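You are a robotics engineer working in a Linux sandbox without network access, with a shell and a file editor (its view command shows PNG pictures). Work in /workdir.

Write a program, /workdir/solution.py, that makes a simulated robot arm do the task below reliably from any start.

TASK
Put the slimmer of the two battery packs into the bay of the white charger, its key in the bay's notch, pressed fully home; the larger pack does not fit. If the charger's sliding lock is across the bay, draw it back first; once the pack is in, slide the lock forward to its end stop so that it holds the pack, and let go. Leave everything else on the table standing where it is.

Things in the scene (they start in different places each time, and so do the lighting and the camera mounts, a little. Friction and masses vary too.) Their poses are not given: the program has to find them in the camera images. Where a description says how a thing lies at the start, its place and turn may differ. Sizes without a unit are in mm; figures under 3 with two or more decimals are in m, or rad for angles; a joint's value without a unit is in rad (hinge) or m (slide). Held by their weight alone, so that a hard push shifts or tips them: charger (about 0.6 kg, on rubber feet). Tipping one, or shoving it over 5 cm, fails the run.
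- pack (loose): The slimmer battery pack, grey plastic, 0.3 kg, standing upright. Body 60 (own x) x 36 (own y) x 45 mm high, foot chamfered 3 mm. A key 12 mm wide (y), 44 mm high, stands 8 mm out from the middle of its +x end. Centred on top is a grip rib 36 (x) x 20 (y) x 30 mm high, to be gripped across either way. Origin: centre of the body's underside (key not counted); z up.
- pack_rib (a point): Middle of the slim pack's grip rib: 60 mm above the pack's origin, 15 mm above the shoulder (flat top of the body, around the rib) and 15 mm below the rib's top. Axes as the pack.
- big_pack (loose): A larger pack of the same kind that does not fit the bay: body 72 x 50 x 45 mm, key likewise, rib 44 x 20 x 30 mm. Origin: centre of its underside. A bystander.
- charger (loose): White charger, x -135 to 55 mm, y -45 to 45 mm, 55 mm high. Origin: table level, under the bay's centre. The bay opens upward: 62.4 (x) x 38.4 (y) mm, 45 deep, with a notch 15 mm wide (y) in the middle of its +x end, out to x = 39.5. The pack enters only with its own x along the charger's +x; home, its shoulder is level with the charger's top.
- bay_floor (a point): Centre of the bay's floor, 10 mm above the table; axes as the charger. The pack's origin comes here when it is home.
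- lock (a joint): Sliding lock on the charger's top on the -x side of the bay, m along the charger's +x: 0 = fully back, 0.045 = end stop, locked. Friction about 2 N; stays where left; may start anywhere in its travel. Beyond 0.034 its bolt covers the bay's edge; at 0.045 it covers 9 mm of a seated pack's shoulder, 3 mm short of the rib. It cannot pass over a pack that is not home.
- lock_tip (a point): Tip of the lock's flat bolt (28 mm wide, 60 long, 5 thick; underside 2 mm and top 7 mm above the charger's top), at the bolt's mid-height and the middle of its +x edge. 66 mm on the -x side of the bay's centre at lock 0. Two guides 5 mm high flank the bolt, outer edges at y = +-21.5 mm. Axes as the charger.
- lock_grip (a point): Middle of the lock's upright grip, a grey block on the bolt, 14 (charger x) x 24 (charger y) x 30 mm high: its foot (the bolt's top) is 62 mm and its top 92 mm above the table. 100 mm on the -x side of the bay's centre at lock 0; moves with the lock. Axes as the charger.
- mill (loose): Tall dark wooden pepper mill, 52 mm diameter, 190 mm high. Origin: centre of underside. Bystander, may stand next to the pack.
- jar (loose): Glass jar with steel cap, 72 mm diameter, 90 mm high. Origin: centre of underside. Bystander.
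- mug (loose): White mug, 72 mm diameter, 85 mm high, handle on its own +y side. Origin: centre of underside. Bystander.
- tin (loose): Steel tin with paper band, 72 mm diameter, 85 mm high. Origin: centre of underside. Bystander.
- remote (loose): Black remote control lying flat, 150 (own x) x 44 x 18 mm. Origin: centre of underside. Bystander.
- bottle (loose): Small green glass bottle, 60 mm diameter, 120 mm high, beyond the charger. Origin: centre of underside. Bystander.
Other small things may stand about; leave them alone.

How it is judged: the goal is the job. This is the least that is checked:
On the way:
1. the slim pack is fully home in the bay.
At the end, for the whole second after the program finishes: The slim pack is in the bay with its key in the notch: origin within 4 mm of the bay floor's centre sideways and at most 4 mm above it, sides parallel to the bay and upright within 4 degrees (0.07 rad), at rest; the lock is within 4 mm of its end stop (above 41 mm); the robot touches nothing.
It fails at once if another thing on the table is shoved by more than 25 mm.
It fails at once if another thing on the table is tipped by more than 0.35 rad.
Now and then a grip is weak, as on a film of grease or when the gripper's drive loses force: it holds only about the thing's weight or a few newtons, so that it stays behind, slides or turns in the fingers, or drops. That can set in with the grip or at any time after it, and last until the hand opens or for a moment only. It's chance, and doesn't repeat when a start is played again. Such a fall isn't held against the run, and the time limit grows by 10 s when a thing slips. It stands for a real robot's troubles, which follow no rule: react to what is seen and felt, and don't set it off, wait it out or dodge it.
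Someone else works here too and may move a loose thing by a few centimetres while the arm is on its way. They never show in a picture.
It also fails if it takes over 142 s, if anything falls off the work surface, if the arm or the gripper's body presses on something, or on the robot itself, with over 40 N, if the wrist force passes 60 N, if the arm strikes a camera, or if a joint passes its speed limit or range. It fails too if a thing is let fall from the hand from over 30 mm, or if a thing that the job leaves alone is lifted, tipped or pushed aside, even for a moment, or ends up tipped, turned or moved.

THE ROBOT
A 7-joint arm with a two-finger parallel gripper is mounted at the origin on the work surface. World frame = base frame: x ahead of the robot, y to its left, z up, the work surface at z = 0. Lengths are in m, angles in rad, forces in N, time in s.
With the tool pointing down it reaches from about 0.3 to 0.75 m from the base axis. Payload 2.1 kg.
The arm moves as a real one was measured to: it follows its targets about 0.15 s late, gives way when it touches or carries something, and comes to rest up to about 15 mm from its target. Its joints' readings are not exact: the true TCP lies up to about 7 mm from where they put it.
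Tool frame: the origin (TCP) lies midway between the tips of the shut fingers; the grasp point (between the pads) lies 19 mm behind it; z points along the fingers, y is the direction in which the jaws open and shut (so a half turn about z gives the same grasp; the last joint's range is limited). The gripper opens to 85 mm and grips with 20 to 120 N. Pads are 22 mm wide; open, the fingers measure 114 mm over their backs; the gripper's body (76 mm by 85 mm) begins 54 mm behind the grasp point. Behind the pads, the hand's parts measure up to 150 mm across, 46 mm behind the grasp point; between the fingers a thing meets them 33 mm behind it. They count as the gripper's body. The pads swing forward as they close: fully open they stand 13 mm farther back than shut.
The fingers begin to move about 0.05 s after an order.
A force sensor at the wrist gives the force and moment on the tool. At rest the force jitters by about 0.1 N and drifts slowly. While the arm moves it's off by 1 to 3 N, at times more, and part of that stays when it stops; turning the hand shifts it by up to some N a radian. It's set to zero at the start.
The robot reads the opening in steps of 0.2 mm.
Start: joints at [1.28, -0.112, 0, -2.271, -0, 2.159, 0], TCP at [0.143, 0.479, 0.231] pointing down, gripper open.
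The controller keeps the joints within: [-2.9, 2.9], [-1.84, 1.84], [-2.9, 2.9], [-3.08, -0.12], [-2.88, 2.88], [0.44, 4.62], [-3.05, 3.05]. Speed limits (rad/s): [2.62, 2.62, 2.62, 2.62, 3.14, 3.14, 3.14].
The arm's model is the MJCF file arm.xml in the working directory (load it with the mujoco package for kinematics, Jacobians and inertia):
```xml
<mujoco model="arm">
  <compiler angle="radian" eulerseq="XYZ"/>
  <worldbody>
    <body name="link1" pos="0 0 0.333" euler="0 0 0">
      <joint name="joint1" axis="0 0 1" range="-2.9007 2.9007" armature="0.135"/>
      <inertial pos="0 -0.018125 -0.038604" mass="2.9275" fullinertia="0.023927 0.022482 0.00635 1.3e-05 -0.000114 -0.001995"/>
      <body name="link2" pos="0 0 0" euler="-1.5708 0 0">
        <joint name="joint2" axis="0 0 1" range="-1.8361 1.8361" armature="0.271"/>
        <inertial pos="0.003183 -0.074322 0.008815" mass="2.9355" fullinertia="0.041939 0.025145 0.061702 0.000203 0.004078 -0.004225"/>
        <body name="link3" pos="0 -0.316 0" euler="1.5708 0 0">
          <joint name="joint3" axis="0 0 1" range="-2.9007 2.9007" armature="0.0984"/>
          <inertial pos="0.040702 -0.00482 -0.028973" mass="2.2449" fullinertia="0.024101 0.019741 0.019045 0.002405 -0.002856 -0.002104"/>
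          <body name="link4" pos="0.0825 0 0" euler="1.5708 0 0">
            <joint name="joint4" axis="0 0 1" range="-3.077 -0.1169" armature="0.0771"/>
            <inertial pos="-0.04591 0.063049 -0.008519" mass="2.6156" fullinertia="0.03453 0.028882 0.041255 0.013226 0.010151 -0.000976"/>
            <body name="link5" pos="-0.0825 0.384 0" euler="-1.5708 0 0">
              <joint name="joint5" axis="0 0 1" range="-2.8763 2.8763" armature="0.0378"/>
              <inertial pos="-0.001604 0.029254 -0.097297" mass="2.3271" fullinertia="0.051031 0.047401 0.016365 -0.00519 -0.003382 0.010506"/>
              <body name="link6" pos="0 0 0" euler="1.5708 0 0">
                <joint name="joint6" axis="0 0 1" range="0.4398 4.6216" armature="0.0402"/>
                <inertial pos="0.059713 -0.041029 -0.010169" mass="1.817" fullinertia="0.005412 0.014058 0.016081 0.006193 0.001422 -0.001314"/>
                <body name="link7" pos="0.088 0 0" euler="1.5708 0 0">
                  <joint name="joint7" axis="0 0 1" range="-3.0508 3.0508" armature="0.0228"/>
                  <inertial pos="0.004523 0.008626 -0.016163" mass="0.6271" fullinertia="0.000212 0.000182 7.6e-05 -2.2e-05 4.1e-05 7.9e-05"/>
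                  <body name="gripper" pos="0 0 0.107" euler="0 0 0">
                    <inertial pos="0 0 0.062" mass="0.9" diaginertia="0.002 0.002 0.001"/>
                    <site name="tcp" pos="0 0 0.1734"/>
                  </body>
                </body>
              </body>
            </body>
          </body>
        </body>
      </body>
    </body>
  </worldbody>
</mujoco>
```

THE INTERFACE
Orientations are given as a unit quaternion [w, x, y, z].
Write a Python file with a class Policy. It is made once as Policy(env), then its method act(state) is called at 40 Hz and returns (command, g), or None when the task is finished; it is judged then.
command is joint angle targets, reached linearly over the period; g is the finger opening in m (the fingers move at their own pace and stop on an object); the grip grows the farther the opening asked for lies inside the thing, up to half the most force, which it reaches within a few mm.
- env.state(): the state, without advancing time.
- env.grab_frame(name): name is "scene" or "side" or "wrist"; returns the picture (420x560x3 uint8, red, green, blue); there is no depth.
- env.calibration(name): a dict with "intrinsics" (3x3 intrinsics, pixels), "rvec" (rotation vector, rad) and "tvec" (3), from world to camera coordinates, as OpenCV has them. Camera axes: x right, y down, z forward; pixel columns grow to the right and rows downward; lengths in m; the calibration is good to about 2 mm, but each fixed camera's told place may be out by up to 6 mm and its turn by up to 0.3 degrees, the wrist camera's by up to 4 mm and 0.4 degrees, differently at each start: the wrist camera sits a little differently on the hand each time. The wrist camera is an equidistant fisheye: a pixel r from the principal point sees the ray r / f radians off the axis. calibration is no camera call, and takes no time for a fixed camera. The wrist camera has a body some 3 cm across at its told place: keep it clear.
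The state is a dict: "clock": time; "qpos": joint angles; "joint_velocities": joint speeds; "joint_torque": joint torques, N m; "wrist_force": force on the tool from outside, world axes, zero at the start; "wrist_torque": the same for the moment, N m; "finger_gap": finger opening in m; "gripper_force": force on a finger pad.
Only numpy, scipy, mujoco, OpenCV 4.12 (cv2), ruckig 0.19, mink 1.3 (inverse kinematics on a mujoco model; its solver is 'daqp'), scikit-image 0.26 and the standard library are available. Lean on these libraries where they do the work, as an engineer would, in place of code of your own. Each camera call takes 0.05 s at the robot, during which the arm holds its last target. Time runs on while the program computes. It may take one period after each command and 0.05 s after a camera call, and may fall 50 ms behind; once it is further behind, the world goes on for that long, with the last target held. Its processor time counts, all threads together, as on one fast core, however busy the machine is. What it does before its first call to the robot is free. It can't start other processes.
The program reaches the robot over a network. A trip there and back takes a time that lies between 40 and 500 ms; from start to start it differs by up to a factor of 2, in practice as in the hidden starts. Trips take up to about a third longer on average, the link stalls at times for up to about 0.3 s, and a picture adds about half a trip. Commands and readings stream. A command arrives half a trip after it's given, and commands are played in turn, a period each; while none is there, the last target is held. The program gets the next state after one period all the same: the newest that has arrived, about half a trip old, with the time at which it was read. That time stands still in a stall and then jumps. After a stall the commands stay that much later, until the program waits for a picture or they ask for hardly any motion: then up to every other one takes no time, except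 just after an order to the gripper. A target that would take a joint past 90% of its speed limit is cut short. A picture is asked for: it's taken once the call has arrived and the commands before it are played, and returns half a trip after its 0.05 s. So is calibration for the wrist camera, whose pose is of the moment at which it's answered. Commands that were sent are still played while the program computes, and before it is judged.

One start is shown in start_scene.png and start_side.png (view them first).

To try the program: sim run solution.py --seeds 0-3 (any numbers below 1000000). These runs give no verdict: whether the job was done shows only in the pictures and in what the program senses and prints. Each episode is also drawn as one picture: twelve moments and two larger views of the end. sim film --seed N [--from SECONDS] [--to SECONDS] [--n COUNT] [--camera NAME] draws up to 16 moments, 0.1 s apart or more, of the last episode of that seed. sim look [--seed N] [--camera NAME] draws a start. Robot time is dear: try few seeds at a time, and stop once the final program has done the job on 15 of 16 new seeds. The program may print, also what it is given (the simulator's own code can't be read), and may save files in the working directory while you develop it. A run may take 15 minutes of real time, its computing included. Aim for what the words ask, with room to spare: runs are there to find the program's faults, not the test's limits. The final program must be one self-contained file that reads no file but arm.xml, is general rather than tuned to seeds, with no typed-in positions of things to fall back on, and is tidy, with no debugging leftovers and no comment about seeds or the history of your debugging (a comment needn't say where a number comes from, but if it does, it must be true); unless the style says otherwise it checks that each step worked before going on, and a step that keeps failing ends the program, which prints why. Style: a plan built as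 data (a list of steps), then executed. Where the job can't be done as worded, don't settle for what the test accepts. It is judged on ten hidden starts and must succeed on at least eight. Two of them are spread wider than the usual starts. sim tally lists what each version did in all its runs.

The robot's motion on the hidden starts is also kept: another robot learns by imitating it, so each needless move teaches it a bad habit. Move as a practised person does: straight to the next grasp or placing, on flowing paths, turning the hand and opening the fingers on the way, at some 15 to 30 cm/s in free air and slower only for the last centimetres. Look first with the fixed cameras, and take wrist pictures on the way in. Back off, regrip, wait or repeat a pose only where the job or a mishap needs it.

```bash
cd /workdir; ls -la; sim --help; nproc; python -V
```

View /workdir/start_scene.png

View /workdir/start_side.png

```text
total 692
drwxr-xr-x  3 agent agent   4096 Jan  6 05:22 .
drwxr-xr-x 23 root  root    4096 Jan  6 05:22 ..
-rw-r--r--  1 agent agent   2521 Jan  1  1970 arm.xml
drwxr-xr-x  2 agent agent   4096 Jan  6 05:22 pics
-rw-r--r--  1 agent agent 322110 Jan  1  1970 start_scene.png
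-rw-r--r--  1 agent agent 367248 Jan  1  1970 start_side.png
usage: sim [-h] {run,look,film,tally} ...

positional arguments:
  {run,look,film,tally}

options:
  -h, --help            show this help message and exit
4
Python 3.13.15
```

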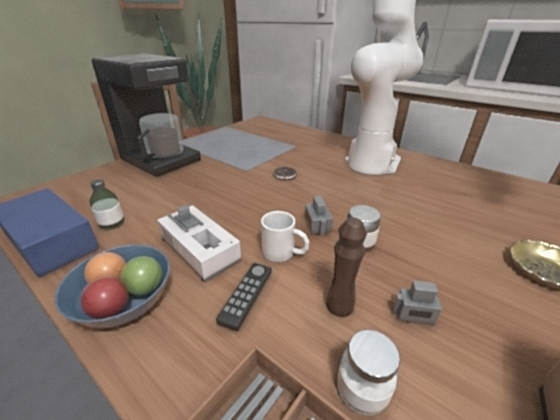

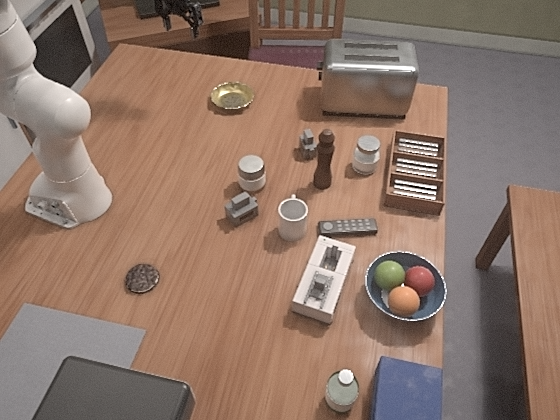

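```bash
cd /workdir; for c in run look film tally; do sim $c --help; done; ls pics; sim tally; time sim look --seed 1; ls pics; pip list 2>/dev/null
```

```text
usage: sim run [-h] [--seeds SEEDS] [--film] program

positional arguments:
  program

options:
  -h, --help     show this help message and exit
  --seeds SEEDS
  --film
usage: sim look [-h] [--seed SEED] [--camera CAMERA]

options:
  -h, --help       show this help message and exit
  --seed SEED
  --camera CAMERA
usage: sim film [-h] [--seed SEED] [--from START] [--to STOP] [--n N]
                [--camera CAMERA]

options:
  -h, --help       show this help message and exit
  --seed SEED
  --from START
  --to STOP
  --n N
  --camera CAMERA
usage: sim tally [-h] [program]

positional arguments:
  program

options:
  -h, --help  show this help message and exit
no runs yet
picture: /workdir/pics/look_1.png
look_1.png

real	0m3.412s
user	0m0.028s
sys	0m0.012s
```

```bash
cd /workdir; for s in 2 3 4 5 6 7; do sim look --seed $s; done; sim look --seed 1 --camera wrist; sim look --seed 1 --camera side; ls pics; python -c "
import cv2,glob
for f in glob.glob('pics/*'): print(f,cv2.imread(f).shape)"
```

View /workdir/pics/look_1.png

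```text
picture: /workdir/pics/look_2.png
picture: /workdir/pics/look_3.png
picture: /workdir/pics/look_4.png
picture: /workdir/pics/look_5.png
picture: /workdir/pics/look_6.png
picture: /workdir/pics/look_7.png
picture: /workdir/pics/look_8.png
picture: /workdir/pics/look_9.png
look_1.png
look_2.png
look_3.png
look_4.png
look_5.png
look_6.png
look_7.png
look_8.png
look_9.png
pics/look_5.png (420, 560, 3)
pics/look_8.png (420, 560, 3)
pics/look_9.png (420, 560, 3)
pics/look_4.png (420, 560, 3)
pics/look_3.png (420, 560, 3)
pics/look_6.png (420, 560, 3)
pics/look_7.png (420, 560, 3)
pics/look_1.png (420, 560, 3)
pics/look_2.png (420, 560, 3)
```

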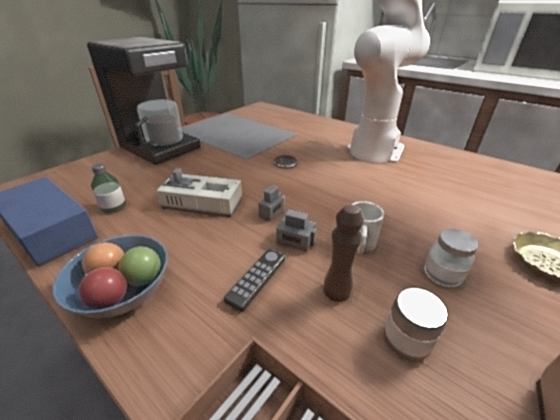

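```bash
cd /workdir; mkdir -p dev; for s in 2 3 4 5 6 7; do sim look --seed $s --camera side; done; python -c "
import cv2,numpy as np
r=lambda i:cv2.imread(f'pics/look_{i}.png')
m=lambda l:np.vstack([np.hstack([r(i) for i in l[:3]]),np.hstack([r(i) for i in l[3:]])])
cv2.imwrite('dev/a.png',m([2,3,4,5,6,7]));cv2.imwrite('dev/b.png',m([10,11,12,13,14,15]))"
```

View /workdir/dev/a.png

View /workdir/dev/b.png

View /workdir/pics/look_8.png

```text
picture: /workdir/pics/look_10.png
picture: /workdir/pics/look_11.png
picture: /workdir/pics/look_12.png
picture: /workdir/pics/look_13.png
picture: /workdir/pics/look_14.png
picture: /workdir/pics/look_15.png
```

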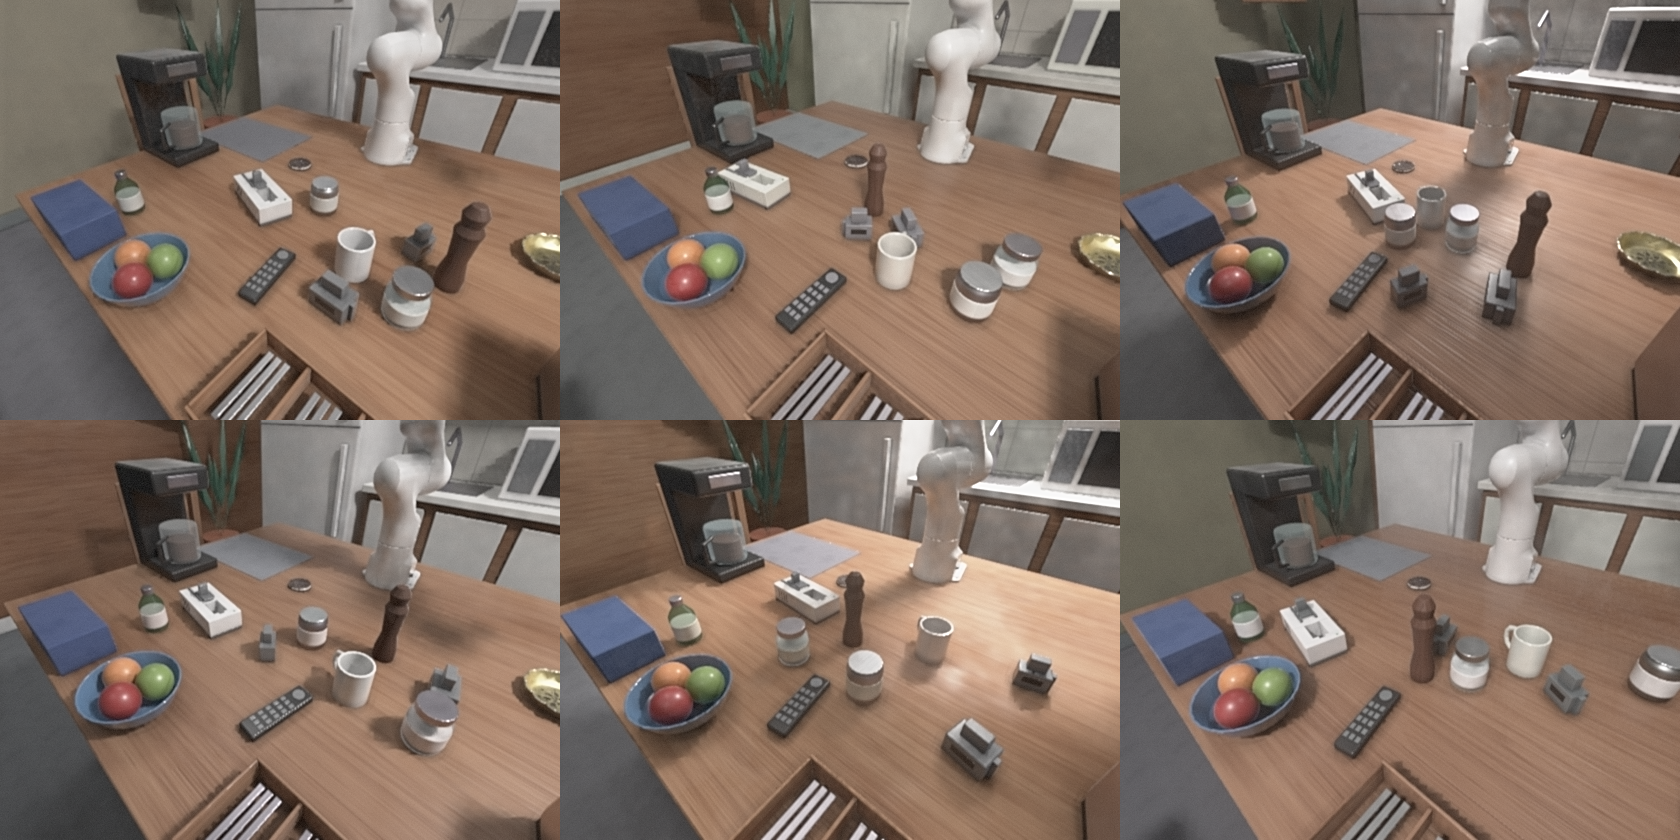

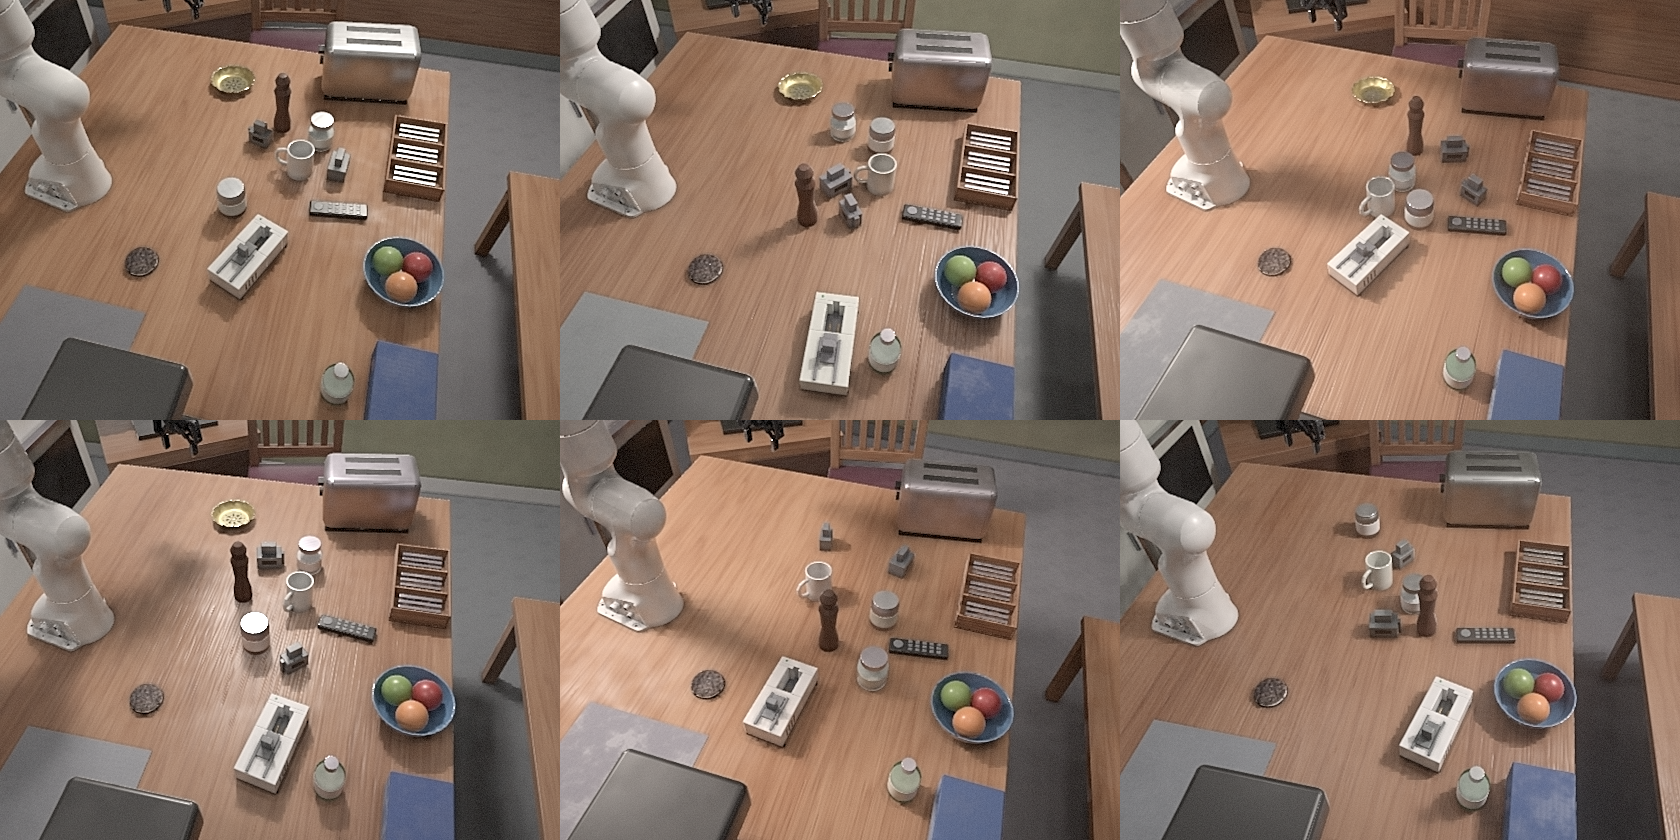

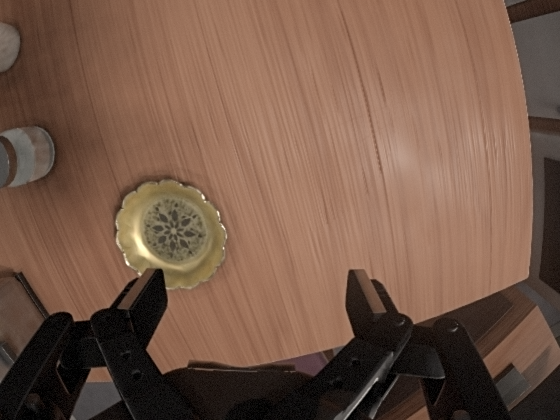

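```bash
cd /workdir; mkdir -p dev/st; cat > dev/snap.py <<'E'
import pickle, glob, time, numpy as np
class Policy:
    def __init__(s, env):
        d={'s0':env.state()}
        for n in ('scene','side','wrist'):
            d[n]=env.grab_frame(n); d[n+'_cal']=env.calibration(n); print(n, env.state()['clock'])
        d['s1']=env.state()
        k=len(glob.glob('/workdir/dev/st/*.pkl'))
        pickle.dump(d,open(f'/workdir/dev/st/{k:03d}.pkl','wb'))
        if k<2: print({a:b for a,b in d.items() if a not in('scene','side','wrist')})
    def act(s, st): return None
E
time sim run dev/snap.py --seeds 0-1; ls dev/st pics
```

```text
seed 0: ran (3.66 s)
  peaks (forces smoothed over 0.04 s; joint_speed as a share of its limit): {'wrist_N': 0.04, 'joint_speed': 0.0}
  printed:
    scene 0.475
    side 1.1
    wrist 2.15
    {'s0': {'clock': 0.0, 'qpos': array([ 1.27999031e+00, -1.07964844e-01,  1.87831708e-05, -2.27014115e+00,
           -2.81927574e-07,  2.15922069e+00,  1.82498175e-05]), 'joint_velocities': array([-2.59651470e-03, -1.20553639e-03, -1.99967710e-03,  6.50545909e-06,
            1.50391491e-03,  3.52314794e-03,  6.64713901e-04]), 'joint_torque': array([ -0.0312032 , -27.52595188,  -0.0905805 ,  23.29339209,
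             0.66297379,   2.50288524,  -0.03303776]), 'wrist_force': array([0., 0., 0.]), 'wrist_torque': array([-0.00170759, -0.00110453, -0.00256848]), 'gripper_force': 0.0, 'finger_gap': 0.085332}, 'scene_cal': {'intrinsics': array([[293.48289525,   0.        , 279.34686308],
           [  0.        , 293.48289525, 205.97312424],
           [  0.        ,   0.        ,   1.        ]]), 'rvec': array([ 1.02280063,  2.29418927, -1.15283499]), 'tvec': array([ 0.35033061, -0.1789073 ,  1.04820648])}, 'side_cal': {'intrinsics': array([[479.31303454,   0.        , 280.05824803],
           [  0.        , 479.31303454, 213.21849021],
           [  0.        ,   0.        ,   1.        ]]), 'rvec': array([ 2.43160574,  0.3045062 , -0.10225958]), 'tvec': array([-0.52255512, -0.06493708,  1.2816075 ])}, 'wrist_cal': {'intrinsics': array([[325.1922621 ,   0.        , 276.83531041],
           [  0.        , 325.1922621 , 208.65932906],
           [  0.        ,   0.        ,   1.        ]]), 'rvec': array([-0.4431731 , -3.0319315 , -0.45766302]), 'tvec': array([-0.00810747, -0.5152332 ,  0.2313305 ])}, 's1': {'clock': 2.15, 'qpos': array([ 1.27999048e+00, -1.07962193e-01, -7.63557245e-06, -2.27015205e+00,
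            1.31497287e-05,  2.15923233e+00,  2.41393832e-05]), 'joint_velocities': array([ 0.00071367, -0.00464927,  0.00055396, -0.00299809, -0.00160965,
           -0.00187069,  0.00038655]), 'joint_torque': array([ -0.03249913, -27.52914432,  -0.09508727,  23.29630024,
             0.66914399,   2.49632423,  -0.03970832]), 'wrist_force': array([ 0.02099699,  0.04723805, -0.17079374]), 'wrist_torque': array([ 0.0006907 , -0.00168014, -0.00194206]), 'gripper_force': 0.0, 'finger_gap': 0.085332}}
seed 1: ran (3.48 s)
  peaks (forces smoothed over 0.04 s; joint_speed as a share of its limit): {'wrist_N': 0.04, 'joint_speed': 0.0}
  printed:
    scene 0.4
    side 1.0167
    wrist 2.0
    {'s0': {'clock': 0.0, 'qpos': array([ 1.28000214e+00, -1.07954002e-01,  2.28570263e-06, -2.27015292e+00,
            3.05979712e-06,  2.15925198e+00, -5.13230730e-06]), 'joint_velocities': array([-0.00222198, -0.00025436,  0.00288683,  0.00222222,  0.00182542,
            0.00157903,  0.00139849]), 'joint_torque': array([-2.67319911e-02, -2.74926818e+01, -7.45863668e-02,  2.33329964e+01,
            6.92610346e-01,  2.51566327e+00, -3.35586808e-02]), 'wrist_force': array([0., 0., 0.]), 'wrist_torque': array([ 0.0025346 , -0.00579906,  0.00171571]), 'gripper_force': 0.0, 'finger_gap': 0.085332}, 'scene_cal': {'intrinsics': array([[293.48289525,   0.        , 279.34686308],
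           [  0.        , 293.48289525, 205.97312424],
           [  0.        ,   0.        ,   1.        ]]), 'rvec': array([ 1.06340236,  2.23743605, -1.16116837]), 'tvec': array([ 0.32642309, -0.18516022,  1.03354729])}, 'side_cal': {'intrinsics': array([[479.31303454,   0.        , 280.05824803],
           [  0.        , 479.31303454, 213.21849021],
           [  0.        ,   0.        ,   1.        ]]), 'rvec': array([ 2.44888584,  0.26210384, -0.11850243]), 'tvec': array([-0.52528487, -0.03932137,  1.28451441])}, 'wrist_cal': {'intrinsics': array([[325.1922621 ,   0.        , 276.83531041],
           [  0.        , 325.1922621 , 208.65932906],
           [  0.        ,   0.        ,   1.        ]]), 'rvec': array([-0.44317297, -3.03193138, -0.45766307]), 'tvec': array([-0.00810934, -0.51523298,  0.23132867])}, 's1': {'clock': 2.0, 'qpos': array([ 1.28000145e+00, -1.07960680e-01,  3.68928974e-06, -2.27015217e+00,
           -2.16727185e-05,  2.15924959e+00, -7.34365442e-07]), 'joint_velocities': array([-0.00079821, -0.00250076,  0.00182293,  0.0008148 , -0.00139806,
           -0.00059951, -0.00374764]), 'joint_torque': array([ 1.96750022e-02, -2.75390837e+01, -1.38803011e-01,  2.32819174e+01,
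            6.97370431e-01,  2.48269254e+00, -7.34624143e-02]), 'wrist_force': array([ 0.01915791, -0.03575554,  0.05805223]), 'wrist_torque': array([ 0.00049709,  0.00515351, -0.00223313]), 'gripper_force': 0.0, 'finger_gap': 0.085332}}
2 run
dev/st:
000.pkl
001.pkl

pics:
look_1.png
look_10.png
look_11.png
look_12.png
look_13.png
look_14.png
look_15.png
look_2.png
look_3.png
look_4.png
look_5.png
look_6.png
look_7.png
look_8.png
look_9.png

real	0m9.244s
user	0m0.035s
sys	0m0.016s
```

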